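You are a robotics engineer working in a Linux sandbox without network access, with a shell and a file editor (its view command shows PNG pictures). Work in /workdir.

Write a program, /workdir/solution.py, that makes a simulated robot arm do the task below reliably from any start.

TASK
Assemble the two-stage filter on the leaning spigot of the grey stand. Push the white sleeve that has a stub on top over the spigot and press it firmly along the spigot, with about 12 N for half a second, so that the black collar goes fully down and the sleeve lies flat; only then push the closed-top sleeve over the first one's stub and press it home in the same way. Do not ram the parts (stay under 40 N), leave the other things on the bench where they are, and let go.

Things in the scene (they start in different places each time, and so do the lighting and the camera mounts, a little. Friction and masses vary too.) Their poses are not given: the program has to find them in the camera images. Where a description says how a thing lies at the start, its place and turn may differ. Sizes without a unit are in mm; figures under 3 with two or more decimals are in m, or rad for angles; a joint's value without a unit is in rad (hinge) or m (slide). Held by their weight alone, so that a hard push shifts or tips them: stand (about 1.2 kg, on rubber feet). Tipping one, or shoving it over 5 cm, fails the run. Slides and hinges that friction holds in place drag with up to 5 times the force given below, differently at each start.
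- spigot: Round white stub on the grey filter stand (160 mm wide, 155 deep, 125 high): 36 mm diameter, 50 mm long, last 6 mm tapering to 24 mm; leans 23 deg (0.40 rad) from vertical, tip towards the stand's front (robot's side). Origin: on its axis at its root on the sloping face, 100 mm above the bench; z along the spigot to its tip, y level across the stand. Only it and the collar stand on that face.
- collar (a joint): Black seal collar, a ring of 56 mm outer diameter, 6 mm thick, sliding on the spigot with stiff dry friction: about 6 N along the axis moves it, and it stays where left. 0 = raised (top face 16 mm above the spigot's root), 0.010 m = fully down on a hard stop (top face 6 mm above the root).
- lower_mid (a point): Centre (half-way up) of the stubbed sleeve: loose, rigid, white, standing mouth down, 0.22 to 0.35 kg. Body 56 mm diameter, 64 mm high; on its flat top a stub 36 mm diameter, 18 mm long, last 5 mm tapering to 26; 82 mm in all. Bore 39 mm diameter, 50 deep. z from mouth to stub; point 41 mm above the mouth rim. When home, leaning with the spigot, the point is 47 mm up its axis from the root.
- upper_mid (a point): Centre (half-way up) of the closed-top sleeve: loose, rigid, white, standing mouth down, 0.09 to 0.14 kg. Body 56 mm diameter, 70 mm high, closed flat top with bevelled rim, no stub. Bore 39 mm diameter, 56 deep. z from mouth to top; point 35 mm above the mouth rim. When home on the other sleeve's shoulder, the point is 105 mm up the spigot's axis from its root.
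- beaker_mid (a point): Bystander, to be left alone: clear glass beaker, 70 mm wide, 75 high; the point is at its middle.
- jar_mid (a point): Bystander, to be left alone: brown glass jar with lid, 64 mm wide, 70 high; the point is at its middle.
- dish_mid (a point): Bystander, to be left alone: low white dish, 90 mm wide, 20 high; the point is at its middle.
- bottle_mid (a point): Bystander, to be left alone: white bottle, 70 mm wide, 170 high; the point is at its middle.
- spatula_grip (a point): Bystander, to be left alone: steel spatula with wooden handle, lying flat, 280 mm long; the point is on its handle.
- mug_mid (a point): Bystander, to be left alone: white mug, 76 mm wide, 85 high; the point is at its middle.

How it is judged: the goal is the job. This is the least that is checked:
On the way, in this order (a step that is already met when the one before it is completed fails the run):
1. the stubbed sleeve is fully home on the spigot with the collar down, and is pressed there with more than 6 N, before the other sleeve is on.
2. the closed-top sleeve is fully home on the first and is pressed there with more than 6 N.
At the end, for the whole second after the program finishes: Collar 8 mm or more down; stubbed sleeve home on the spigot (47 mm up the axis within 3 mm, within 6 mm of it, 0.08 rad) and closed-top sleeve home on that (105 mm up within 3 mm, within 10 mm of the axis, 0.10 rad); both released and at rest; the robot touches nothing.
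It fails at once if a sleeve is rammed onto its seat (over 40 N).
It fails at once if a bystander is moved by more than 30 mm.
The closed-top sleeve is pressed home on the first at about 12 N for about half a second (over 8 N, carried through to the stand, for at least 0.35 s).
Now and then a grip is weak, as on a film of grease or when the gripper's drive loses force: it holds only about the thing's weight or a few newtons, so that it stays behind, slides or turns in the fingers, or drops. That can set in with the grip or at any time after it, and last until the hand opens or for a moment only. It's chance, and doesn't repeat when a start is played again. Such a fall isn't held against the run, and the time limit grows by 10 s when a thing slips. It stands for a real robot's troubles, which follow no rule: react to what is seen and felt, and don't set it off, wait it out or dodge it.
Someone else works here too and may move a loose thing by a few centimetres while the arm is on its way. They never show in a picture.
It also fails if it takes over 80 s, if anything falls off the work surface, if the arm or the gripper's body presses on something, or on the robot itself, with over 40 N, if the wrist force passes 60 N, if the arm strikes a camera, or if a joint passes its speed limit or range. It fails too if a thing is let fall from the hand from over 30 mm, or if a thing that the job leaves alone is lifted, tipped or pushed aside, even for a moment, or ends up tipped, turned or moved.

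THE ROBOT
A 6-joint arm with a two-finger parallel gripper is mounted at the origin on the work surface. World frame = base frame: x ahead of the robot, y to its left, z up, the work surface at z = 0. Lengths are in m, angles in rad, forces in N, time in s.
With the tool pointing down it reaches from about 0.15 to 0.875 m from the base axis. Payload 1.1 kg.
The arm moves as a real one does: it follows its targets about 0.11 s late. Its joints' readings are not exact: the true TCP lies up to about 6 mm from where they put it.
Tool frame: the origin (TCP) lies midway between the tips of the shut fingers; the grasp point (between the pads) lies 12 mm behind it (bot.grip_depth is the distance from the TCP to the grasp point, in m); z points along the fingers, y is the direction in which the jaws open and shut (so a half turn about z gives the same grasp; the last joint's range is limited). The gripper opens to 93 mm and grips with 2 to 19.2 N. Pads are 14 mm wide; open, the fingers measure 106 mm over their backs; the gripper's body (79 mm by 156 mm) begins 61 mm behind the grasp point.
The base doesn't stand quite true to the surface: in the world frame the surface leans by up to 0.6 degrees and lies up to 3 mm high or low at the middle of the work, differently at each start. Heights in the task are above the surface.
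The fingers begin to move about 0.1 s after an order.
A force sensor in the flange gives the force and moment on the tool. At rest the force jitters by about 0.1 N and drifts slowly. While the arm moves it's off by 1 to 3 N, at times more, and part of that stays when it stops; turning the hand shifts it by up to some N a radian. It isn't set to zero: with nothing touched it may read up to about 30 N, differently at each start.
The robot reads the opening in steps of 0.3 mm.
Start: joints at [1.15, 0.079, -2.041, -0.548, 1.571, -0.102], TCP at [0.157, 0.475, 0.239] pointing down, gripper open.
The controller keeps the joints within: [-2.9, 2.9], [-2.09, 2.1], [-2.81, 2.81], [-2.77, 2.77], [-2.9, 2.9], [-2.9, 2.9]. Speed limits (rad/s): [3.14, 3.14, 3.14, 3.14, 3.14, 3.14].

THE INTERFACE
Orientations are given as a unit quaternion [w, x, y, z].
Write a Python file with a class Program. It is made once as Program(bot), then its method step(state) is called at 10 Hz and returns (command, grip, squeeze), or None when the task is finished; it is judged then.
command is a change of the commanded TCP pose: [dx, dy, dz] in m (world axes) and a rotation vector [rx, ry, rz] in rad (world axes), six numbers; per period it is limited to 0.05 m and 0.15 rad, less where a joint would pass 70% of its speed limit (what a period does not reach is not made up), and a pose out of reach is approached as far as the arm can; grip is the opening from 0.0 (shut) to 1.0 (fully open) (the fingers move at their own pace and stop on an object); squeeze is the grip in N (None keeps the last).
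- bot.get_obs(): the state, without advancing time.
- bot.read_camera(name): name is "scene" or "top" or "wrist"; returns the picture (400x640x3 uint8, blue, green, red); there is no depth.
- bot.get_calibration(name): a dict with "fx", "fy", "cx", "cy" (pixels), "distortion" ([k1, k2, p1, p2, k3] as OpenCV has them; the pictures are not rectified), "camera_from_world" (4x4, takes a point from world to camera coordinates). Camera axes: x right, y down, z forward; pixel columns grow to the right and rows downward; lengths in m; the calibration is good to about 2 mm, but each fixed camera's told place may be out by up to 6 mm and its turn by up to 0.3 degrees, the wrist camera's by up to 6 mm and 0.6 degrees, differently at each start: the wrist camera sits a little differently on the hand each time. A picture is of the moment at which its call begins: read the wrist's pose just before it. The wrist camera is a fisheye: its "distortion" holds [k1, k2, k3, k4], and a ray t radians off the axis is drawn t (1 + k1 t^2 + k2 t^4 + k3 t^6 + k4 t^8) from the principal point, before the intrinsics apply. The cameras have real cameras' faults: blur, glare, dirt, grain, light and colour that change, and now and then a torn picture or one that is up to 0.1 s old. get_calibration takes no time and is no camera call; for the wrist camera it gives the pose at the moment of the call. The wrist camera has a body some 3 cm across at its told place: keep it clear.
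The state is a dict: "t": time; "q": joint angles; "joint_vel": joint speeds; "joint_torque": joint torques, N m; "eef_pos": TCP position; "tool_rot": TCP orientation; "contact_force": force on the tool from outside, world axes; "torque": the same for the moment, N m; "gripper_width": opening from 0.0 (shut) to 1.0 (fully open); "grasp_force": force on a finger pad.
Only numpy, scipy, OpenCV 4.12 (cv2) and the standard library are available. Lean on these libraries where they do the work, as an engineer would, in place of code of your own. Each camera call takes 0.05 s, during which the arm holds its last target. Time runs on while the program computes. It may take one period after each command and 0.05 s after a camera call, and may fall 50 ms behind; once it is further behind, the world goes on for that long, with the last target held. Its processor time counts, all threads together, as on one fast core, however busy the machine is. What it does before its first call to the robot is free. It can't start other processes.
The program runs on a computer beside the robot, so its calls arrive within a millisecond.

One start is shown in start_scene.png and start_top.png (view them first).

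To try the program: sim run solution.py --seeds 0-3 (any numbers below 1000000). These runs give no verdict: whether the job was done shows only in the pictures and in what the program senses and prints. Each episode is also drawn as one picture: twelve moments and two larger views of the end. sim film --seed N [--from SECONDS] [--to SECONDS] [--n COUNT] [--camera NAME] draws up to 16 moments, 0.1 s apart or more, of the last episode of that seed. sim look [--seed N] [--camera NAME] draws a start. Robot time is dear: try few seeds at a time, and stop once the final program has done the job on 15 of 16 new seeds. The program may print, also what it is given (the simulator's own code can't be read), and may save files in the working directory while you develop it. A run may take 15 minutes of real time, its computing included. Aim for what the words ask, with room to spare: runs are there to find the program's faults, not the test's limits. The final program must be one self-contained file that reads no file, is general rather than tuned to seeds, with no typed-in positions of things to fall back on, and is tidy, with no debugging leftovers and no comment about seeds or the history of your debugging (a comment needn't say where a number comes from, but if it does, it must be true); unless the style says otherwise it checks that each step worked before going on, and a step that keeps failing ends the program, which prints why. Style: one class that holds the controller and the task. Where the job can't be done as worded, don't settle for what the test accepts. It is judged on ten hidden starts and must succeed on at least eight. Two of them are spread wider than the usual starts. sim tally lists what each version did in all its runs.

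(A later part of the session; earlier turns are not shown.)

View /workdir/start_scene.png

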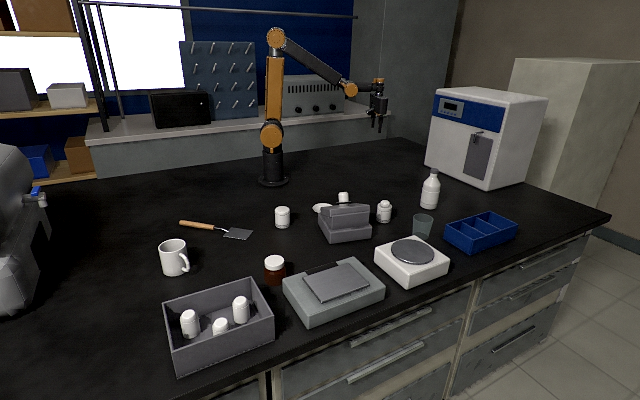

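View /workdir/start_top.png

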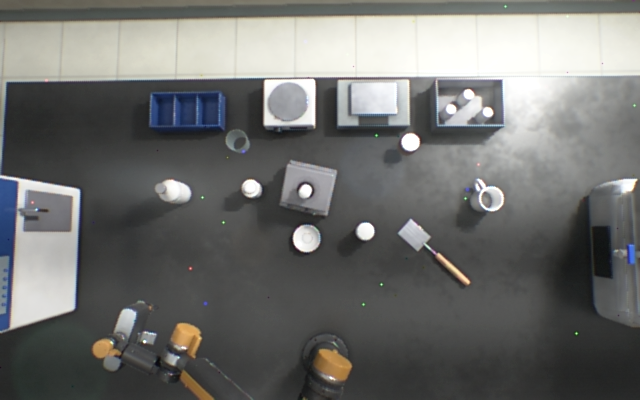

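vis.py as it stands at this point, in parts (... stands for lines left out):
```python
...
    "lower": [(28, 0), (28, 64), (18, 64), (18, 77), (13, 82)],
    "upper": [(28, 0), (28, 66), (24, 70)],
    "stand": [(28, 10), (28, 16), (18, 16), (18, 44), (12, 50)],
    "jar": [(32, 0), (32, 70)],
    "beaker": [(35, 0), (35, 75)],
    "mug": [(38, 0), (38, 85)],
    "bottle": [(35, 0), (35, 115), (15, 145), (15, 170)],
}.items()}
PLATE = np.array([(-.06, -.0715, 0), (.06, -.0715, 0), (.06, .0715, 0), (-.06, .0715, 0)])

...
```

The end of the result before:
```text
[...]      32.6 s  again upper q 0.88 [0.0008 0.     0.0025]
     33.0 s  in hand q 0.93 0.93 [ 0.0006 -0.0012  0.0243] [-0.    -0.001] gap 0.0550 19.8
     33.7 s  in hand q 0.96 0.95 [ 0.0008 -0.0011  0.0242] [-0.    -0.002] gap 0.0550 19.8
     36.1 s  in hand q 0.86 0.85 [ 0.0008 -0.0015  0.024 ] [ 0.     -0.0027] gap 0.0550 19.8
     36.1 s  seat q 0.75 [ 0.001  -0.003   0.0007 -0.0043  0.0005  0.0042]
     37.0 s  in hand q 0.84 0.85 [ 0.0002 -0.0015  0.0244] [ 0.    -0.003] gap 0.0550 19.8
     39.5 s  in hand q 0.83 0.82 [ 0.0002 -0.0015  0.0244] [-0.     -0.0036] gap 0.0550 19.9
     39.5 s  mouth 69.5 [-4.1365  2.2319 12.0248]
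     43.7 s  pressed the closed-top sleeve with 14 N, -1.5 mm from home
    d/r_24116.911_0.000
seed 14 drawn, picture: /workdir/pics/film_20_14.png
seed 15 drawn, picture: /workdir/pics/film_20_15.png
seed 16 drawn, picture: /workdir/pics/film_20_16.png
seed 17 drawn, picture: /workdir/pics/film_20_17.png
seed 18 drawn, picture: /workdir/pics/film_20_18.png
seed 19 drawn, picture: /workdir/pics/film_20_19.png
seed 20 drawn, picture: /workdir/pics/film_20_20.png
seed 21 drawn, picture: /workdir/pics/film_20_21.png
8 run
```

```bash
cd /workdir; cat > t9.py <<'E'
from show import *
import sys
for key,t0,t1 in (('057.268',32.2,34),('057.465',33,39.5),('109.803',14,16),('109.803',32,37)):
    rec,log,fits,view=load(glob.glob(f'd/r_*{key}*.pkl')[0])
    print(key,' '.join(f"{s['t']:.1f}:{s['grasp_force']:.0f}/z{s['eef_pos'][2]*1000:.0f}" for s,_ in log if t0<s['t']<t1))
out=[]
for key in ('057.458','102.032','101.007'):
    rec,log,fits,view=load(glob.glob(f'd/r_*{key}*.pkl')[0])
    out+=[rec[i][3] for i in (2,3,4,5,6,1)]
cv2.imwrite('m.png',tile(out[:12],3))
E
python3 t9.py
```

View /workdir/m.png

```text
057.268 32.2:0/z24 32.3:19/z24 32.4:19/z24 32.6:5/z24 32.7:5/z26 32.8:5/z31 32.9:5/z36 33.0:5/z39 33.1:5/z39 33.2:5/z39 33.3:5/z36 33.4:5/z32 33.5:5/z31 33.6:5/z31 33.7:0/z31 33.8:0/z31 33.9:0/z31
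057.465 33.1:19/z24 33.2:19/z24 33.3:19/z25 33.4:19/z30 33.5:19/z36 33.6:19/z39 33.7:19/z39 33.9:19/z39 34.0:19/z44 34.1:19/z58 34.2:19/z80 34.3:19/z107 34.4:19/z137 34.5:19/z167 34.6:19/z194 34.7:19/z218 34.8:19/z235 34.9:19/z242 35.0:19/z243 35.1:19/z243 35.2:19/z240 35.3:19/z235 35.4:11/z233 35.5:10/z233 35.6:10/z233 35.7:10/z233 35.8:10/z232 35.9:10/z231 36.0:10/z231 36.1:10/z229 36.2:10/z224 36.3:10/z220 36.4:10/z219 36.6:10/z219 36.7:10/z219 36.8:10/z219 36.9:10/z219 37.0:10/z217 37.1:10/z216 37.2:10/z215 37.3:10/z214 37.4:10/z213 37.5:10/z212 37.6:10/z210 37.7:10/z209 37.8:10/z208 37.9:10/z207 38.0:10/z206 38.1:10/z205 38.2:10/z204 38.3:10/z202 38.4:10/z201 38.5:10/z199 38.6:10/z198 38.7:10/z197 38.8:10/z196 38.9:10/z195 39.0:10/z194 39.1:10/z193 39.2:10/z192 39.3:10/z191 39.4:0/z191
109.803 14.0:19/z26 14.1:19/z26 14.4:19/z26 14.5:19/z27 14.6:19/z32 14.7:19/z38 14.8:19/z41 14.9:19/z41 15.2:19/z41 15.3:19/z47 15.4:19/z60 15.5:19/z81 15.6:19/z107 15.7:19/z134 15.8:19/z160 15.9:19/z183 16.0:19/z199
109.803 32.1:19/z42 32.2:19/z42 32.4:19/z42 32.5:19/z47 32.5:19/z61 32.6:19/z83 32.8:19/z110 32.9:19/z140 33.0:19/z169 33.0:19/z196 33.1:19/z218 33.2:19/z234 33.4:19/z241 33.5:19/z241 33.5:19/z241 33.6:19/z241 33.8:19/z241 33.9:19/z241 34.0:19/z241 34.0:19/z241 34.1:19/z241 34.2:19/z241 34.4:19/z241 34.5:19/z243 34.5:19/z243 34.6:19/z242 34.8:19/z237 34.9:19/z233 35.0:19/z231 35.0:7/z231 35.2:19/z230 35.3:19/z229 35.4:19/z227 35.5:19/z224 35.6:19/z220 35.7:19/z213 35.8:19/z209 35.9:19/z209 36.0:19/z209 36.1:19/z209 36.2:19/z209 36.4:19/z209 36.5:19/z208 36.5:19/z207 36.6:19/z205 36.8:19/z204 36.9:19/z203 37.0:19/z202
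```

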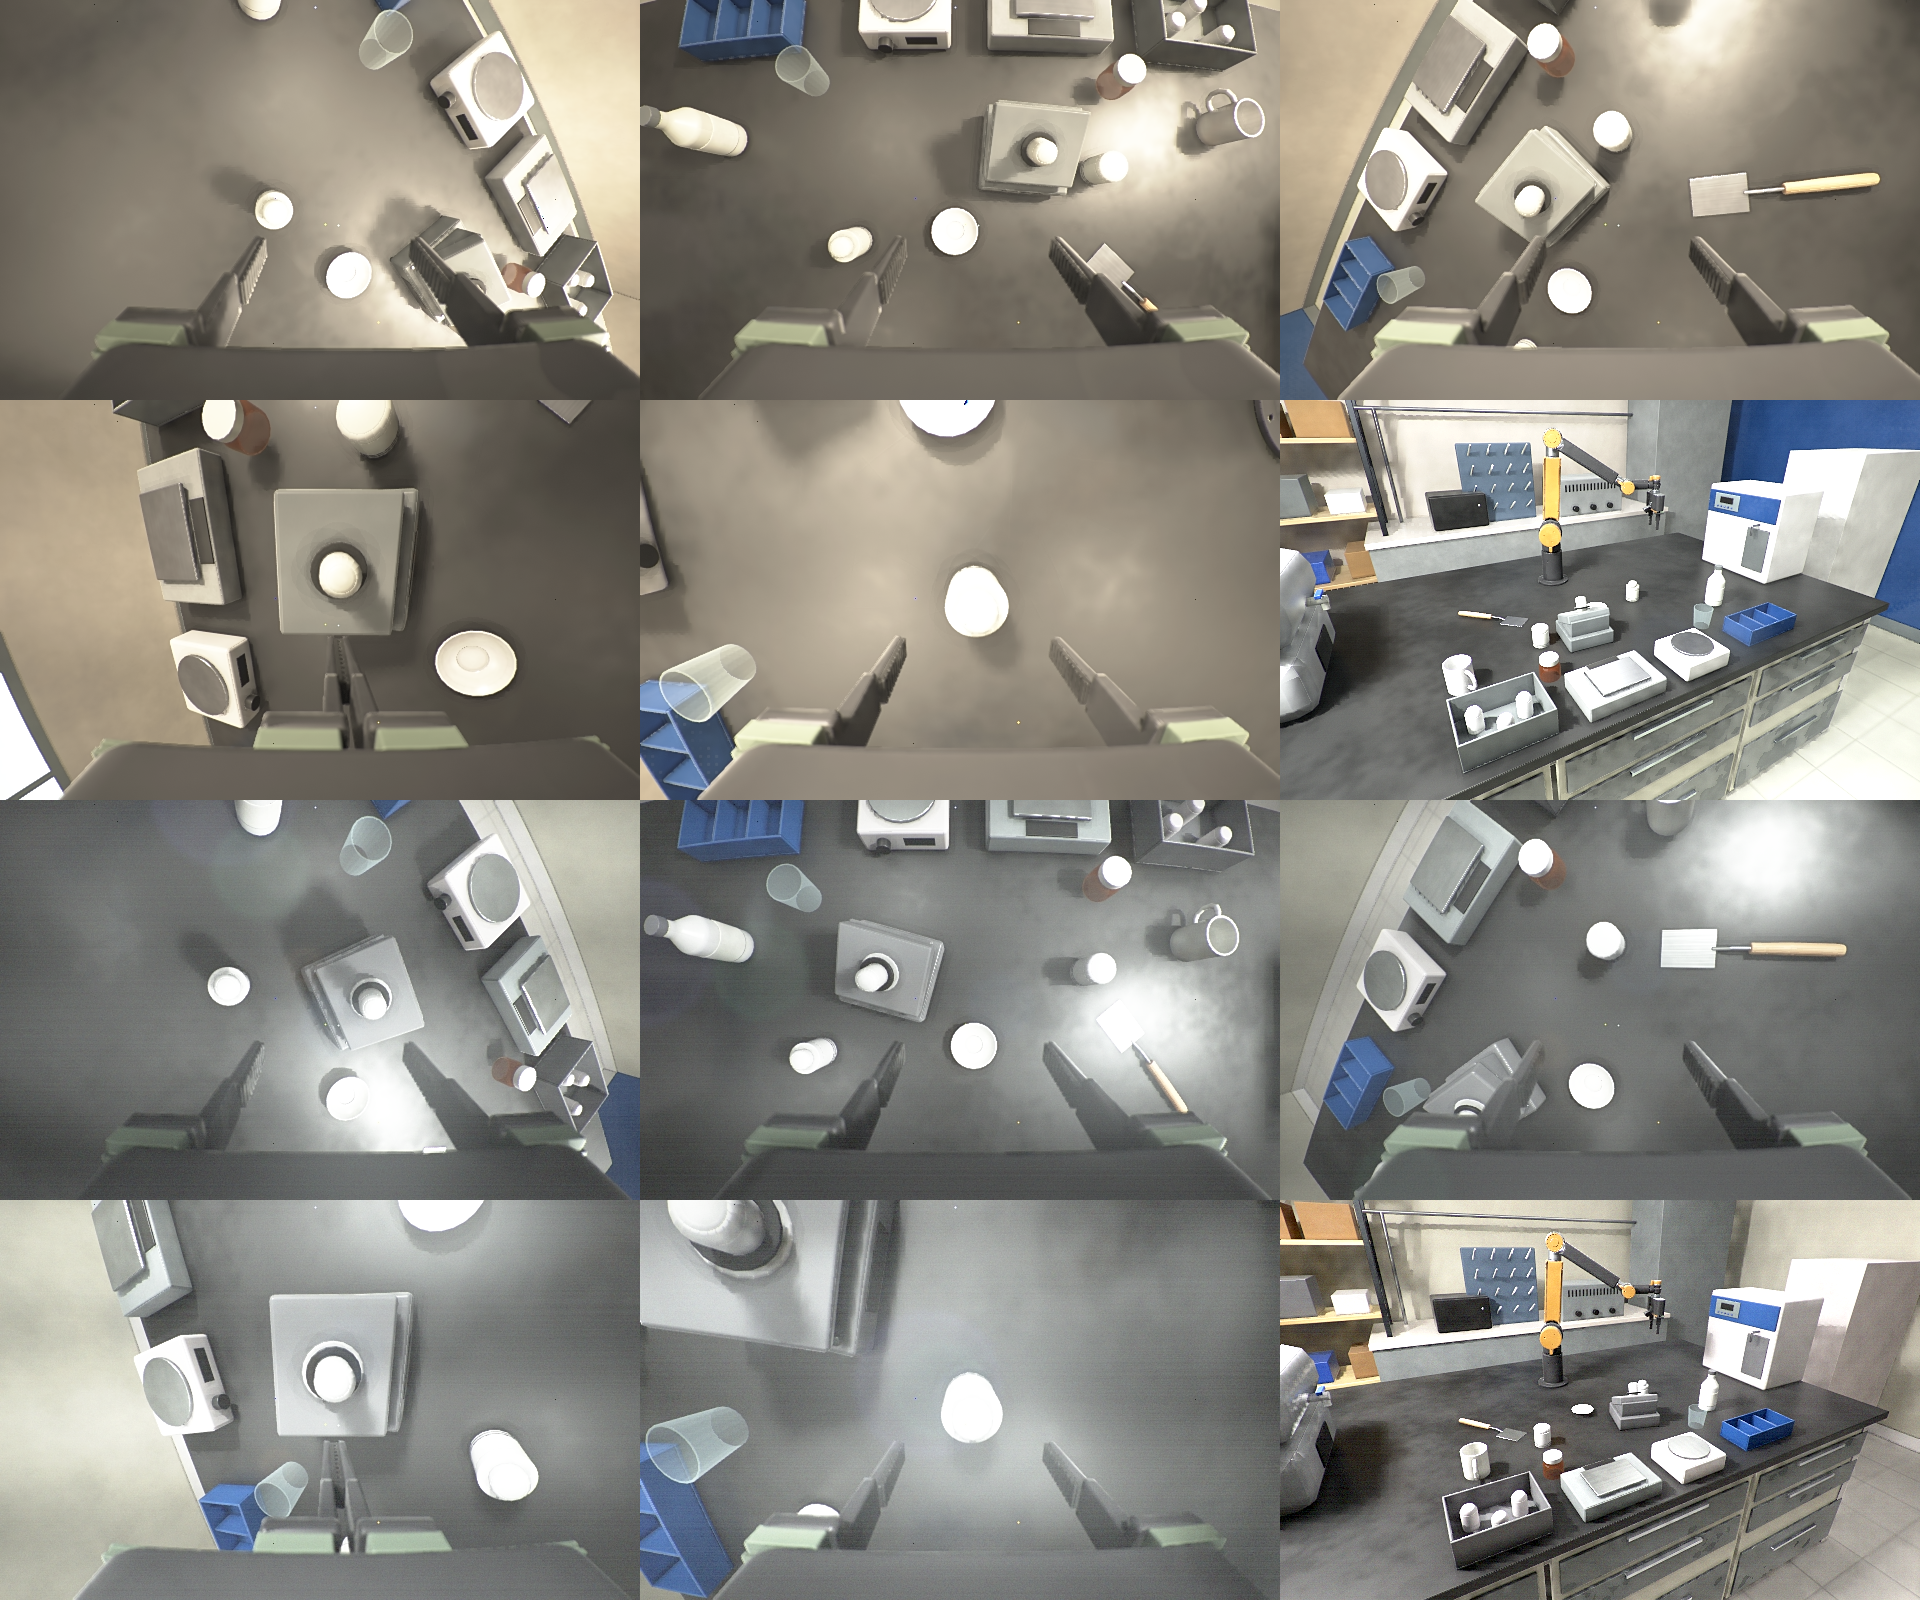

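```bash
cd /workdir; python3 - <<'E'
s=open('solution.py').read()
def rep(a,b):
    global s
    assert s.count(a)>=1,a
    s=s.replace(a,b)
rep('''    "mug": [(38, 0), (38, 85)],
''','''    "jar": [(32, 0), (32, 70)],
    "beaker": [(35, 0), (35, 75)],
    "mug": [(38, 0), (38, 85)],
    "dish": [(30, 0), (45, 20)],
''')
rep('''Record(label="stubbed sleeve", height=0.082, onto="stand", tip=0.050, seat=0.006)''','''Record(label="stubbed sleeve", height=0.082, onto="stand", tip=0.050, rest=0.016, seat=0.006)''')
rep('''tip=0.088, seat=0.070)''','''tip=0.088, rest=0.070, seat=0.070)''')
rep("# Per sleeve: what it goes onto, that thing's tip and the mouth's seat (both up the axis from the root).","# Per sleeve: what it goes onto and, up the axis from the root, that thing's tip, where the mouth\n# first comes to rest, and where it is when pressed home.")
rep("HOVER_HEIGHT = 0.125 ","HOVER_HEIGHT = 0.108 ")
rep("ATTEMPTS = 4\n",'''SEEN = 0.35              # least share of an outline that has to lie on edges
ATTEMPTS = 4

SURVEY_PLACES = ((.40, .20, .28), (.42, 0, .32), (.40, -.20, .28))
# Points on the open fingers, the gripper's body and the camera, in the tool frame.
HAND = np.array([(x, y, -z) for x in (-.012, .012) for y in (-.055, .055) for z in (0, .025, .05)]
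                + [(x, y, -z) for x in np.linspace(-.04, .04, 5) for y in np.linspace(-.078, .078, 9) for z in (.072, .12)]
                + [(x, y, -z) for x in (.06, .095) for y in (-.03, .005) for z in (.125, .16)])
''')
rep('''def colours_at(''','''def lying_pose(centre, heading):
    """A sleeve on its side with the middle of its body here, its top end towards `heading`."""
    return pose(centre, Rotation.from_euler("ZY", [heading, np.pi / 2])) @ pose((0, 0, -.034))


def lying_guesses(views, earlier_views, grid, bench, count):
    """Poses, either way round, of what most looks like a sleeve on its side and was not there earlier."""
    outline = contour("upper", np.array([-1.0, 0, .034]), .008)
    headings = np.linspace(0, np.pi, 12, endpoint=False)
    scores = []
    for heading in headings:
        poses = np.tile(lying_pose((0, 0, bench + .028), heading), (grid.size // 2, 1, 1))
        poses[:, :2, 3] += grid.reshape(-1, 2)
        now, earlier = (np.sum([match(view, outline, poses, 2.0)[0] for view in group], 0) for group in (views, earlier_views))
        scores.append((now - np.maximum(earlier, 0)).reshape(grid.shape[:2]))
    score, heading = np.max(scores, 0), headings[np.argmax(scores, 0)]
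    return [lying_pose((*grid[cell], bench + .028), heading[cell] + turn) for cell in peaks(score, 5, count) for turn in (0, np.pi)]


def colours_at(''')
rep('''def upright_peaks(''','''def peaks(score, window, count):
    cells = map(tuple, np.argwhere(score == maximum_filter(score, window)))
    return sorted(cells, key=lambda cell: -score[cell])[:count]


def upright_peaks(''')
rep('''    peaks = sorted(map(tuple, np.argwhere(total == maximum_filter(total, 13))), key=lambda cell: -total[cell])
    return [(total[cell], pose((*grid[cell], bench))) for cell in peaks[:count]]''','''    return [(total[cell], pose((*grid[cell], bench))) for cell in peaks(total, 13, count)]''')
rep('''def tool_pose(''','''def apart(A, B):
    """Distance between two poses along the bench."""
    return np.hypot(*(A - B)[:2, 3])


def tool_pose(''')
rep('''def best_fit(kind, views, guesses, spread):
    return max((fit(kind, views, guess, spread, (6, 4, 2))''','''def best_fit(kind, views, guesses, spread):
    return max((fit(kind, views, guess, spread, (6, 4, 2))''')
rep('''        if len(top) > 60:
            values.append(lower.quality - upper.quality + 3 * min(top.std() / (top.mean() + 1), .1))
    return np.mean(values) if values else 0.0''','''        eye = eye_in(view, T)
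        from_above = len(top) > 60 and eye[2] > .7 * np.hypot(*eye[:2])
        if lower.quality + upper.quality > .4:
            values.append(lower.quality - upper.quality + (3 * min(top.std() / (top.mean() + 1), .1) if from_above else 0))
    return np.mean(values) if values else 0.0''')
s=s[:s.index("# ---------------------------------------------------------------- controller and task")]+'''# ---------------------------------------------------------------- controller and task

class Program:
    """The task is one generator: each `yield` hands one period's command to the arm."""

    def __init__(self, bot):
        self.bot = bot
        self.lenses = {name: make_lens(name, bot.get_calibration(name)) for name in ("top", "scene", "wrist")}
        self.state = None
        self.target = None          # the commanded tool pose
        self.opening = FULL_OPENING
        self.mount = np.eye(4)      # correction of the wrist camera's told pose
        self.stand = None           # the spigot's frame
        self.spin = -np.pi / 2      # the hand's turn about the spigot
        self.places = {}            # poses of the sleeves that are still on the bench
        self.obstacles = []         # (x, y, radius, height) of the other things
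        self.first_views = []       # the wrist pictures of the untouched bench
        self.in_hand = None         # the held sleeve's pose in the tool frame
        self.task = self.assemble()

    def step(self, state):
        self.state = state
        if self.target is None:
            self.target = tool_pose(state)
        try:
            command = next(self.task)
        except StopIteration:
            return None
        except RuntimeError as reason:
            self.report(f"giving up: {reason}")
            return None
        self.target[:3, :3] = Rotation.from_rotvec(command[3:]).as_matrix() @ self.target[:3, :3]
        self.target[:3, 3] += command[:3]
        return command, self.opening / FULL_OPENING, GRIP_FORCE

    def report(self, text):
        print(f"{self.state['t']:5.1f} s  {text}")

    # ------------------------------------------------------------ where things are

    @property
    def tool(self):
        return tool_pose(self.state)

    @property
    def gap(self):
        return self.state["gripper_width"] * FULL_OPENING

    @property
    def bench(self):
        return self.stand[2, 3] - ROOT_HEIGHT

    def dropped(self):
        return self.gap < SLEEVE_WIDTH - .012

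    def on_axis(self, height):
        """The tool pointing down the spigot's axis, its tip this far up from the root."""
        return self.stand @ pointing_down((0, 0, height), self.spin)

    def holding(self, mouth, aside=0.0):
        """The tool pose that holds the sleeve along the spigot's axis, its mouth this far up from the root."""
        sleeve = self.stand @ pose((0, 0, mouth), Rotation.from_euler("z", self.spin)) @ pose((-aside, 0, 0))
        return sleeve @ np.linalg.inv(self.in_hand)

    def tip_height(self):
        return (np.linalg.inv(self.stand) @ self.tool)[2, 3]

    def mouth_height(self):
        return (np.linalg.inv(self.stand) @ self.tool @ self.in_hand)[2, 3]

    def clearest(self, kind, options, cost):
        """The tool pose that keeps the hand clearest of all but this sleeve, at a modest `cost` (in m)."""
        angles = np.linspace(0, 2 * np.pi, 24)
        others = self.obstacles + [(*T[:2, 3], .028, .082) for name, T in self.places.items() if name != kind]
        cloud = [ring(r, z, angles) + (x, y, 0) for x, y, radius, height in others
                 for z in np.arange(height, 0, -.015) for r in (radius, radius / 2)]
        face = np.array([(x, y, 0) for x in np.linspace(-.085, .07, 13) for y in np.linspace(-.08, .08, 13)])
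        stack = np.vstack([face] + [ring(.028, z, angles) for z in (.03, .06, .088)])
        cloud += [apply(self.stand, stack) * (1, 1, share) for share in (1, .75, .5, .25)]
        tree = cKDTree(np.vstack(cloud))

        def merit(T):
            last_joint = np.arctan2(T[1, 3], T[0, 3]) - np.arctan2(-T[0, 1], T[1, 1]) + np.pi
            reachable = abs((last_joint + np.pi) % (2 * np.pi) - np.pi) < 2.5
            return reachable, min(tree.query(apply(T, HAND))[0].min(), .035) - cost(T)
        return max(options, key=merit)

    # ------------------------------------------------------------ motion

    def wait(self, seconds):
        for _ in range(round(seconds / PERIOD)):
            yield np.zeros(6)

    def settle(self):
        yield from self.wait(.2)
        for _ in range(6):
            if np.abs(self.state["joint_vel"]).max() < .02:
                break
            yield np.zeros(6)

    def move(self, *goals, speed=.45, acceleration=1.6, stop=None):
        """Move through the goals with rounded corners. Returns False if `stop()` cut it short."""
        origin = self.target.copy()
        legs, begin, end = [], 0.0, 0.0
        for start, goal in zip((origin, *goals), goals):
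            leg = difference(start, goal)
            swing = np.arctan2(goal[1, 3], goal[0, 3]) - np.arctan2(start[1, 3], start[0, 3])
            length = max(np.linalg.norm(leg[:3]), .32 * np.linalg.norm(leg[3:]), .25 * abs(leg[5] - swing))
            if length > .0002:
                duration = max(1.5 * length / speed, np.sqrt(6 * length / acceleration))
                legs.append((leg, begin, duration))
                end = max(end, begin + duration)
                begin += duration - min(.3, .4 * duration)
        for t in np.arange(0, end, PERIOD) + PERIOD:
            point = origin.copy()
            for leg, begin, duration in legs:
                u = np.clip((t - begin) / duration, 0, 1)
                part = nudge(leg * u * u * (3 - 2 * u))
                point[:3, :3] = part[:3, :3] @ point[:3, :3]
                point[:3, 3] += part[:3, 3]
            yield difference(self.target, point)
            if stop and stop():
                return False
        yield from self.settle()
        # the controller drops what exceeds its limits, so make up any shortfall
        for _ in range(12):
            short = difference(self.tool, goals[-1])
            size = max(np.linalg.norm(short[:3]), np.linalg.norm(short[3:]) * .15)
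            if size < .003:
                return True
            self.target = self.tool
            yield short * min(1, .015 / size)
            yield from self.settle()
        raise RuntimeError("the arm cannot reach the pose it needs")

    def travel(self, goal, height=TRAVEL_HEIGHT, **options):
        """Go up, across and down to the goal."""
        path = [raised(self.target, height), raised(goal, height), goal]
        # the last joint cannot turn all the way round: a wide turn goes by way of its middle
        if path[0][:3, 1] @ path[1][:3, 1] < -.3:
            halfway = (path[0][:3, 3] + path[1][:3, 3]) / 2
            path.insert(1, pointing_down(halfway, np.arctan2(halfway[1], halfway[0])))
        return (yield from self.move(*path, **options))

    def move_until_touch(self, goal, speed, limit):
        """Move to the goal. Returns False if a force over `limit` stopped the arm."""
        zero = self.state["contact_force"]
        return (yield from self.move(goal, speed=speed, stop=lambda: np.linalg.norm(self.state["contact_force"] - zero) > limit))

    def set_fingers(self, opening):
        self.opening = opening
        yield from self.wait(.2)
        for _ in range(20):
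            before = self.gap
            yield np.zeros(6)
            if abs(self.gap - before) < .0005:
                break

    def resting_force(self):
        readings = []
        for _ in range(2):
            yield np.zeros(6)
            readings.append(self.state["contact_force"])
        return np.mean(readings, 0)

    # ------------------------------------------------------------ seeing

    def look(self, name="wrist", close=False):
        """Take a picture. In a `close` one a sleeve stands in front of the fingers, so they are not masked."""
        state = self.bot.get_obs()
        told = np.array(self.bot.get_calibration(name)["camera_from_world"])
        view = make_view(self.lenses[name], self.bot.read_camera(name), told)
        view.tool = tool_pose(state)
        if name == "wrist":
            body, fingers = hand_blocks(state["gripper_width"] * FULL_OPENING)
            for block in [body] + ([] if close else fingers):
                blank_out(view, apply(view.tool, block))
            view.T = self.mount @ told
        return view

    def look_over_bench(self):
        views = []
        for place in SURVEY_PLACES:
            yield from self.travel(pointing_down(place, 0, .3))
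            views.append(self.look())
        return views

    def correct_camera(self, correction):
        self.mount = correction @ self.mount
        for view in self.first_views:
            view.T = correction @ view.T

    def locate_stand(self, top):
        views = self.first_views
        guess = find_stand([top, views[1]], bench_grid((.35, .78), (-.35, .35), .01), np.arange(-.8, .81, .1))
        guess = find_stand(views, guess[:2, 3] + bench_grid((-.016, .017), (-.016, .017), .004), np.arange(-.8, .81, .04))
        found = fit("stand", views, guess, STAND_SPREAD, (5, 4, 3, 2), MOUNT_SPREAD)
        if found.quality < SEEN:
            raise RuntimeError("the stand was not found")
        self.stand = found.pose
        self.report(f"stand at {self.stand[:2, 3].round(3)}")
        self.report(f"q {found.quality:.2f} {self.stand[:3, 3]} {found.mount[:3, 3]}")  # DBG

    def standing_things(self, fixed, views):
        """Round things on the bench as (likeness to a sleeve, pose), the most alike first."""
        things = []
        for score, guess in upright_peaks(fixed + views, "upper", BENCH[::1], 8, self.bench):
            if score > .3 and apart(guess, self.stand) > .085:
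                own, rival = (max((fit(kind, views, guess, (.01, .01, .003, 0, 0, 0)) for kind in kinds), key=lambda f: f.quality)
                              for kinds in (SLEEVES, ("jar", "beaker")))
                doubt = 2 * max(0, rival.quality - own.quality) + 4 * max(0, brownness(fixed + views, own.pose) - .03)
                things.append((score + own.quality - doubt, own.pose))
        self.report(str([(round(float(s), 2), T[:2, 3].round(2).tolist()) for s, T in things]))  # DBG
        return sorted(things, key=lambda thing: -thing[0])

    def locate_sleeves(self, top, scene):
        views = self.first_views
        things = self.standing_things([top, scene], views)
        if len(things) < 2 or things[1][0] < .6:
            raise RuntimeError("the two sleeves were not found")
        pair = sorted((T for _, T in things[:2]), key=lambda T: -stubbiness([scene] + views, T))
        self.places = dict(zip(SLEEVES, pair))
        self.obstacles = [(*T[:2, 3], .036, .08) for _, T in things[2:]]
        for kind, radius, count in (("mug", .065, 2), ("bottle", .036, 1), ("dish", .045, 1)):
            for score, T in upright_peaks([top, scene] + views, kind, BENCH[::2, ::2], count, self.bench):
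                if score > .35 and all(apart(T, sleeve) > .05 for sleeve in pair):
                    self.obstacles.append((*T[:2, 3], radius, PROFILES[kind][-1, 1]))
        self.report(f"sleeves at {pair[0][:2, 3].round(3)} and {pair[1][:2, 3].round(3)}")
        self.report(f"stub {stubbiness([scene] + views, pair[0]):.2f} {stubbiness([scene] + views, pair[1]):.2f} {np.round(self.obstacles[-4:], 2).tolist()}")  # DBG

    def find_again(self, kind, close=False):
        """Look for a standing sleeve around where it was. Returns how far it has moved, or None."""
        before = self.places[kind]
        span, step, depth = (.03, .002, .004) if close else (.065, .003, .0003)
        grid = before[:2, 3] + bench_grid((-span, span), (-span, span), step)
        for least in (.45, .4, SEEN):
            views = [self.look(close=close)]
            guesses = [T for _, T in upright_peaks(views, kind, grid, 2, before[2, 3]) if apart(T, before) < span]
            guesses += [before @ pose((0, 0, z)) for z in ((-.006, -.002, .002, .006) if close else (0,))]
            found = best_fit(kind, views, guesses, (.01, .01, depth, 0, 0, 0))
            self.report(f"again {kind} q {found.quality:.2f} {(found.pose - before)[:3, 3]}")  # DBG
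            if found.quality > least:
                self.places[kind] = found.pose
                return apart(found.pose, before)
        return None

    def wrong_sleeve(self):
        """Whether the sleeve between the open fingers, taken for the stubbed one, has no stub."""
        guesses = [self.places["lower"] @ pose((0, 0, z)) for z in np.arange(-.006, .013, .003)]
        for _ in range(2):
            views = [self.look(close=True)]
            lower, upper = (best_fit(kind, views, guesses, (.005, .005, .004, 0, 0, 0)) for kind in SLEEVES)
            self.report(f"which {lower.quality:.2f} {upper.quality:.2f}")  # DBG
            if upper.quality < lower.quality + .2:
                return False
        return True

    def find_seat(self, kind, view):
        """Measure the stand again, in case it has been moved. Returns whether it was seen."""
        model = SLEEVES[kind].onto
        cells = bench_grid((-.06, .06), (-.06, .06), .003).reshape(-1, 2)
        poses = np.tile(self.stand, (len(cells), 1, 1))
        poses[:, :2, 3] += cells
        best = match(view, contour(model, eye_in(view, self.stand), .006), poses, 2.0)[0].argmax()
        # its height along the axis is known from the touch
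        found, moved = (fit(model, [view], guess, (.005, .005, 0, .005, .005, .03)) for guess in (self.stand, poses[best]))
        if moved.quality > found.quality + .1:
            found = moved
        self.report(f"seat q {found.quality:.2f} {difference(self.stand, found.pose)}")  # DBG
        if found.quality > SEEN:
            self.stand = found.pose
        return found.quality > SEEN

    def measure_in_hand(self, kind, view=None):
        """Measure where the sleeve sits in the fingers. Returns False if it is not seen there."""
        if self.dropped():
            return False
        view = view or self.look(close=True)
        before = view.tool @ self.in_hand
        guesses = [before @ pose((0, 0, z)) for z in (0, .004, -.004, -.008)]
        found = best_fit(kind, [view], guesses, (.003, .002, .004, .003, 0, 0))
        guesses = [before]
        if found.quality < .75:
            # it may have slid a long way, or turned about the line between the pads
            options = []
            for pitch in np.arange(-1.2, 1.21, .1):
                turned = view.tool @ pose((0, 0, -self.bot.grip_depth), Rotation.from_euler("YX", [pitch, np.pi]))
                poses = np.array([turned @ pose((x, 0, -z)) for z in np.arange(.014, .08, .003) for x in np.arange(-.009, .01, .003)])
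                score = match(view, contour(kind, eye_in(view, poses[len(poses) // 2]), .005), poses, 2.0)[0]
                options.append((score.max(), poses[score.argmax()]))
            guesses += [T for _, T in sorted(options, key=lambda option: -option[0])[:3]]
        # one picture shows a turn poorly, so believe in one only if it fits clearly better
        slipped = best_fit(kind, [view], guesses, (.003, .002, .004, .003, .06, 0))
        shift = difference(found.pose, slipped.pose)
        if slipped.quality > found.quality + .08 and (np.linalg.norm(shift[:3]) > .005 or np.linalg.norm(shift[3:]) > .06):
            found = slipped
        T = np.linalg.inv(view.tool) @ found.pose  # DBG
        self.report(f"in hand q {found.quality:.2f} {slipped.quality:.2f} {T[:3, 3]} {T[:2, 2]} gap {self.gap:.4f} {self.state['grasp_force']:.1f}")  # DBG
        if found.quality > SEEN:
            self.in_hand = np.linalg.inv(view.tool) @ found.pose
        return found.quality > SEEN

    def has_shifted(self, before, limit):
        shift = difference(before, self.in_hand)
        return np.linalg.norm(shift[:3]) > limit or np.linalg.norm(shift[3:]) > .05

    # ------------------------------------------------------------ calibrating

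    def calibrate_at_spigot(self):
        """Fix the wrist camera's mount: sideways from a turned view, along the tool by touching the spigot."""
        self.opening = 0
        yield from self.travel(self.on_axis(SPIGOT_LENGTH + .05) @ pose((-.035, 0, 0)))
        for _ in range(ATTEMPTS):
            view = self.look()
            surveyed = self.stand
            if self.find_seat("lower", view):
                break
        else:
            raise RuntimeError("the spigot is not where the stand was seen")
        if apart(surveyed, self.stand) < .016:
            found = max((fit("stand", self.first_views + [view] * 2, guess, STAND_SPREAD, (8, 5, 4, 3, 2), MOUNT_SPREAD)
                         for guess in (surveyed, self.stand)), key=lambda f: f.quality)
            self.report(f"mount q {found.quality:.2f} {found.mount[:3, 3]} {Rotation.from_matrix(found.mount[:3, :3]).as_rotvec()}")  # DBG
            self.correct_camera(found.mount)
            view.T = found.mount @ view.T
            self.stand = found.pose
            self.find_seat("lower", view)

        yield from self.move(self.on_axis(SPIGOT_LENGTH + .011))
        zero = yield from self.resting_force()
        axis = self.stand[:3, 2]
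        while (self.state["contact_force"] - zero) @ axis < 4:
            if self.tip_height() < SPIGOT_LENGTH - .018:
                raise RuntimeError("the fingers did not meet the spigot's tip")
            yield np.r_[-axis * .001, 0, 0, 0]
        yield np.zeros(6)
        error = self.tip_height() - SPIGOT_LENGTH
        self.report(f"felt {error*1000:.1f} {(self.state['contact_force'] - zero) @ axis:.1f}")  # DBG
        self.correct_camera(pose(-error * view.T[:3, :3] @ axis))
        self.stand = pose(error * axis) @ self.stand
        yield from self.move(self.on_axis(SPIGOT_LENGTH + .03))

    # ------------------------------------------------------------ picking

    def reach_around(self, kind):
        """Bring the open fingers around a standing sleeve, following it if it has been moved."""
        def above(height):
            return pose(self.places[kind][:3, 3] + (0, 0, height), turn)

        self.opening = FULL_OPENING
        turn = None
        for _ in range(ATTEMPTS):
            if turn is None:
                options = [pointing_down(self.places[kind][:3, 3] + (0, 0, GRIP_HEIGHT), yaw) for yaw in np.linspace(-2, 2, 21)]
                best = self.clearest(kind, options, lambda T: .004 * abs(T[0, 0]) - .003 * T[:3, 0] @ self.target[:3, 0])
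                turn = Rotation.from_matrix(best[:3, :3])
            hover = above(HOVER_HEIGHT)
            small_move = apart(hover, self.target) < .06 and hover[:3, 0] @ self.target[:3, 0] > .9
            yield from self.travel(hover, hover[2, 3] if small_move else TRAVEL_HEIGHT)
            moved = self.find_again(kind)
            if moved is None:
                return False
            if moved > .015:
                turn = None
                continue
            if moved > .004:
                yield from self.move(above(HOVER_HEIGHT))
            if not (yield from self.move_until_touch(above(GRIP_HEIGHT), .11, 8)):
                self.report("a finger met something on the way down")
                self.obstacles += [(*apply(self.tool, np.array([0, y, 0]))[:2], .005, .05) for y in (-.06, .06)]
                yield from self.move(raised(self.target, hover[2, 3]))
                turn = None
                continue
            moved = self.find_again(kind, close=True)
            if moved is not None and moved < .012:
                if np.linalg.norm((above(GRIP_HEIGHT) - self.target)[:3, 3]) > .0025:
                    yield from self.move(above(GRIP_HEIGHT))
                return True
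        return False

    def grip_and_lift(self, kind):
        """Grip the sleeve and lift it a little. If the grip does not hold, set it down again and let go."""
        yield from self.set_fingers(0)
        grasp = self.target.copy()
        self.in_hand = pointing_down((np.linalg.inv(self.tool) @ self.places[kind])[:3, 3] * (1, 0, 1))
        if self.measure_in_hand(kind) or self.measure_in_hand(kind):
            before = self.in_hand
            yield from self.move(pose((0, 0, .015)) @ grasp, acceleration=.6)
            if self.measure_in_hand(kind) and not self.has_shifted(before, .0035) and self.state["grasp_force"] > .75 * GRIP_FORCE:
                return True
            self.report("the grip is weak: gripping again")
            yield from self.move(pose((0, 0, max(0, (self.in_hand - before)[2, 3]))) @ grasp)
        yield from self.set_fingers(FULL_OPENING)
        return False

    # ------------------------------------------------------------ after a fall

    def recover(self, kind):
        """Find a lost sleeve and, if it lies on its side, stand it up. Returns True if it is on its seat."""
        sleeve = SLEEVES[kind]
        self.report(f"looking for the {sleeve.label}")
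        self.opening = FULL_OPENING
        yield from self.wait(.3)
        yield from self.move(pose(-.08 * self.target[:3, 2]) @ self.target)
        views = yield from self.look_over_bench()
        known = [T for name, T in self.places.items() if name != kind] + [pose((x, y, 0)) for x, y, _, _ in self.obstacles]

        def novelty(found):
            """How much better the outline fits now than it did on the untouched bench."""
            return found.quality - max(0, fit(kind, self.first_views, found.pose, (.002, .002, .002, 0, 0, 0), (2,)).quality - .3)
        seated = best_fit(kind, views, [self.stand @ pose((0, 0, sleeve.rest + z)) for z in (-.008, 0, .008)], (.002, .002, .005, .02, .02, 0))
        guesses = [T for _, T in upright_peaks(views, kind, BENCH, 8, self.bench) if all(apart(T, other) > .03 for other in known)]
        standing = best_fit(kind, views, guesses + [self.places[kind]], (.01, .01, .003, 0, 0, 0))
        guesses = lying_guesses(views, self.first_views, BENCH[::2, ::2] if False else bench_grid((.15, .8), (-.62, .62), .01), self.bench, 4)
        lying = max((fit(kind, views, T, LYING_SPREAD, (8, 5, 3, 2)) for T in guesses), key=novelty)
        self.report(f"seated {seated.quality:.2f} standing {standing.quality:.2f} {standing.pose[:3, 3]} lying {lying.quality:.2f} {novelty(lying):.2f} {lying.pose[:3, 3]} {lying.pose[:3, 2]}")  # DBG
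        best = max((seated, standing, lying), key=lambda found: found.quality)
        if best.quality < .45:
            raise RuntimeError(f"the {sleeve.label} was not found again")
        if best is standing:
            self.places[kind] = standing.pose
        elif best is lying:
            yield from self.stand_up(kind, lying.pose)
        return best is seated

    def stand_up(self, kind, lying):
        """Grasp a lying sleeve at a slant and set it down on its mouth where it stood before."""
        self.report(f"standing the {SLEEVES[kind].label} up")
        holds = [pose((0, 0, .036), Rotation.from_euler("YXZ", [-slant, np.pi, turn])) @ pose((0, 0, self.bot.grip_depth))
                 for slant in np.radians((45, 35, 55)) for turn in (0, np.pi)]
        grasp = self.clearest(kind, [lying @ hold for hold in holds], lambda T: -.01 * T[2, 0])
        hold = np.linalg.inv(lying) @ grasp
        backed_off = hold @ pose((0, 0, -.08))
        yield from self.travel(lying @ backed_off)
        guesses = [lying @ pose((0, y, z)) for y in (0, -.01, .01, -.02, .02) for z in (-.005, .005)]
        found = best_fit(kind, [self.look()], guesses, (.001, .01, .01, .1, 0, 0))
        self.report(f"lying q {found.quality:.2f} {difference(lying, found.pose)}")  # DBG
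        if found.quality < SEEN:
            return
        lying = found.pose
        yield from self.move(lying @ backed_off)
        if (yield from self.move_until_touch(lying @ hold, .08, 8)):
            yield from self.set_fingers(0)
        if abs(self.gap - SLEEVE_WIDTH) < .006:
            spot = self.places[kind][:3, 3]
            options = [pose(spot, Rotation.from_euler("z", yaw)) @ hold for yaw in np.linspace(-np.pi, np.pi, 24, endpoint=False)]
            goal = self.clearest(kind, options, lambda T: -.01 * T[:2, 2] @ spot[:2] - .003 * T[:3, 1] @ self.target[:3, 1])
            if (yield from self.travel(pose((0, 0, .012)) @ goal, .2, speed=.35, acceleration=1.2, stop=self.dropped)):
                yield from self.move_until_touch(pose((0, 0, -.008)) @ goal, .02, 6)
        yield from self.set_fingers(FULL_OPENING)
        yield from self.move(pose((0, 0, .1)) @ self.target)

    # ------------------------------------------------------------ fitting and pressing

    def line_up(self, kind):
        """Carry the held sleeve to just above its seat. Returns False if it was lost on the way."""
        sleeve = SLEEVES[kind]
        outlook = self.holding(sleeve.tip + .03, .045)
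        if not (yield from self.travel(outlook, outlook[2, 3] + .01, speed=.35, acceleration=1.2, stop=self.dropped)):
            return False
        for _ in range(ATTEMPTS):
            view = self.look(close=True)
            if self.measure_in_hand(kind, view):
                body = np.vstack([ring(.031, z, np.linspace(0, 2 * np.pi, 16)) for z in (-.002, sleeve.height)])
                blank_out(view, apply(view.tool @ self.in_hand, body))
                if self.find_seat(kind, view):
                    break
            yield from self.move(self.holding(sleeve.tip + .03, .05))
            if self.dropped():
                return False
        else:
            raise RuntimeError(f"cannot see the {sleeve.label} and its seat")
        for _ in range(ATTEMPTS):
            before = self.in_hand
            over = self.holding(sleeve.tip + .02)
            if not (yield from self.move(over, self.holding(sleeve.tip + .009), acceleration=1.0, stop=self.dropped)):
                return False
            self.measure_in_hand(kind)
            if not self.has_shifted(before, .003) or self.mouth_height() < sleeve.tip:
                break
        return not self.dropped()

    def slide_on(self, kind):
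        """Slide the sleeve down the axis, giving way sideways. Returns whether it is well on."""
        sleeve = SLEEVES[kind]
        zero = yield from self.resting_force()
        axes = self.stand[:3, :3]
        blocked = 0
        for _ in range(70):
            force = axes.T @ (self.state["contact_force"] - zero)
            mouth = self.mouth_height()
            self.report(f"slide {(np.linalg.inv(self.stand) @ self.tool @ self.in_hand)[:3, 3] * 1000} {force} {self.gap:.4f} {self.state['grasp_force']:.1f}")  # DBG
            if self.dropped():
                return mouth < sleeve.tip - .008
            blocked = blocked + 1 if force[2] > 5 else 0
            if mouth < sleeve.rest - .004 or blocked > (0 if mouth < sleeve.rest + .004 else 12):
                break
            sideways = np.sign(force[:2]) * np.clip((np.abs(force[:2]) - .8) * .0001, 0, .0007)
            pace = .002 if sleeve.rest + .007 < mouth < sleeve.tip - .010 else .0012
            forward = np.clip(pace * (1 - (force[2] - 1) / 8), -.0005, pace)
            yield np.r_[axes @ np.r_[sideways, -forward], 0, 0, 0]
        self.measure_in_hand(kind)
        self.report(f"mouth {self.mouth_height()*1000:.1f} {force}")  # DBG
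        return self.mouth_height() < sleeve.tip - .010

    def put_on(self, kind):
        """Put the held sleeve on its seat and let go. Returns False if it was lost."""
        sleeve = SLEEVES[kind]
        # with the jaws along the slope, the sleeve's weight cannot turn it between the pads
        self.spin = np.copysign(np.pi / 2, self.target[:3, 0] @ self.stand[:3, 1])
        for _ in range(ATTEMPTS):
            if not (yield from self.line_up(kind)):
                return False
            if (yield from self.slide_on(kind)):
                yield from self.set_fingers(.082)
                rise = self.press_start(kind) - self.tip_height()
                yield from self.move(pose(rise * self.stand[:3, 2]) @ self.target, self.on_axis(self.press_start(kind)))
                return True
            if self.dropped():
                return False
            self.report(f"the {sleeve.label} did not go on: lining up again")
            yield from self.move(pose(.03 * self.stand[:3, 2]) @ self.target, speed=.1)
        raise RuntimeError(f"the {sleeve.label} does not go on")

    def press_start(self, kind):
        return SLEEVES[kind].rest + SLEEVES[kind].height + .012

    def press(self, kind):
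        """Press the sleeve home with the shut fingertips. Returns how far it then is from home."""
        sleeve = SLEEVES[kind]
        yield from self.set_fingers(0)
        zero = yield from self.resting_force()
        axis = self.stand[:3, 2]
        most = MOST_FORCE if sleeve.rest > sleeve.seat else 1.5 * PRESS_FORCE
        goal, steady = PRESS_FORCE, []
        for _ in range(100):
            force = (self.state["contact_force"] - zero) @ axis
            left = self.tip_height() - sleeve.seat - sleeve.height
            self.report(f"press {left*1000:.2f} {force:.2f} {goal:.1f}")  # DBG
            if left > HOME:
                # the collar is still on its way: push a little harder than it drags
                goal = np.clip(force + 4, PRESS_FORCE, most)
            steady = steady + [left] if force > goal - 1.5 else []
            if left < -.008 or (len(steady) >= 6 and np.ptp(steady[-6:]) < .0003):
                break
            yield np.r_[-axis * np.clip((goal - force) * .00009, -.001, .001), 0, 0, 0]
        self.report(f"pressed the {sleeve.label} with {force:.0f} N, {left * 1000:+.1f} mm from home")
        yield from self.move(self.on_axis(self.press_start(kind) + .015))
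        return left

    # ------------------------------------------------------------ the task

    def install(self, kind):
        sleeve = SLEEVES[kind]
        lost = identified = False
        for _ in range(ATTEMPTS + 2):
            if lost:
                lost = False
                if not (yield from self.recover(kind)):
                    continue
                yield from self.travel(self.on_axis(self.press_start(kind) + .015), .28)
            else:
                lost = not (yield from self.reach_around(kind))
                if lost:
                    continue
                if kind == "lower" and not identified:
                    identified = True
                    if self.wrong_sleeve():
                        self.report("this one has no stub: taking the other")
                        self.places = {"lower": self.places["upper"], "upper": self.places["lower"]}
                        continue
                if not (yield from self.grip_and_lift(kind)):
                    continue
                lost = not (yield from self.put_on(kind))
                if lost:
                    continue
            left = yield from self.press(kind)
            if left > HOME:
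                left = yield from self.press(kind)
            if left > HOME:
                raise RuntimeError(f"the {sleeve.label} sticks {left * 1000:.0f} mm short of home")
            lost = left < -.006
            if not lost:
                del self.places[kind]
                return
        raise RuntimeError(f"the {sleeve.label} keeps being lost")

    def assemble(self):
        top, scene = self.look("top"), self.look("scene")
        self.first_views = yield from self.look_over_bench()
        self.locate_stand(top)
        yield from self.calibrate_at_spigot()
        self.locate_sleeves(top, scene)
        for kind in SLEEVES:
            yield from self.install(kind)
        self.report("the filter is assembled")
'''
rep("BENCH[::1]","BENCH")
rep("BENCH[::2, ::2] if False else ","")
rep("SEEN = 0.35 ","HOME = 0.002             # a pressed sleeve's top is felt within this of its due height\nSEEN = 0.35 ")
rep("SURVEY_PLACES =","""# How far first guesses may be out: three shifts and three turns in the thing's own frame.
STAND_SPREAD = (.01, .01, .004, .01, .01, .05)
MOUNT_SPREAD = (.004, .004, .004, .007, .007, .007)
LYING_SPREAD = (.003, .01, .01, .15, 0, 0)
BENCH = np.stack(np.mgrid[.15:.8:.007, -.62:.62:.007], -1)     # where sleeves are looked for
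SURVEY_PLACES =""")
open('solution.py','w').write(s)
E
cat > t10.py <<'E'
from show import *
from solution import *
for fn in sorted(glob.glob('d/r_*.pkl'))+sorted(glob.glob('old/r_*.pkl')):
    rec,log,fits,view=load(fn); txt=fn[-18:]
    for kind in SLEEVES:
        L={vs[0][0]:(vs[0][1],T) for k,vs,g,T,q in sorted(fits,key=lambda f:f[4]) if k==kind and rec[vs[0][0]][1]['t']>10 and rec[vs[0][0]][1]['gripper_width']>.9}
        i=max(L); v=view(i,L[i][0])
        P=fit('lower',[v],L[i][1],(.01,.01,.004,0,0,0)).pose
        gs=[P@pose((0,0,z)) for z in np.arange(-.006,.013,.003)]
        q=[best_fit(k,[v],gs,(.005,.005,.004,0,0,0)).quality for k in SLEEVES]
        txt+=f' | {kind}: {q[0]:.2f} {q[1]:.2f} d={q[1]-q[0]:+.2f}'
    print(txt)
E
python3 t10.py
```

```text
4057.197_0.000.pkl | lower: 0.67 0.68 d=+0.01 | upper: 0.63 0.85 d=+0.22
4057.268_0.000.pkl | lower: 0.58 0.64 d=+0.06 | upper: 0.63 0.93 d=+0.30
4057.458_0.000.pkl | lower: 0.76 0.84 d=+0.08 | upper: 0.62 0.96 d=+0.34
4057.465_0.000.pkl | lower: 0.78 0.75 d=-0.03 | upper: 0.56 0.87 d=+0.31
4101.007_0.000.pkl | lower: 0.74 0.80 d=+0.06 | upper: 0.59 0.86 d=+0.28
4102.032_0.000.pkl | lower: 0.71 0.80 d=+0.08 | upper: 0.64 0.94 d=+0.30
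4109.803_0.000.pkl | lower: 0.68 0.76 d=+0.08 | upper: 0.65 0.98 d=+0.32
4116.911_0.000.pkl | lower: 0.74 0.82 d=+0.08 | upper: 0.68 0.89 d=+0.21
3659.171_0.000.pkl | lower: 0.74 0.72 d=-0.02 | upper: 0.61 0.90 d=+0.29
3856.875_0.000.pkl | lower: 0.70 0.78 d=+0.08 | upper: 0.55 0.75 d=+0.19
3856.913_0.000.pkl | lower: 0.72 0.77 d=+0.05 | upper: 0.60 0.90 d=+0.30
3856.917_0.000.pkl | lower: 0.76 0.87 d=+0.11 | upper: 0.42 0.54 d=+0.12
3856.989_0.000.pkl | lower: 0.74 0.76 d=+0.03 | upper: 0.61 0.89 d=+0.29
```

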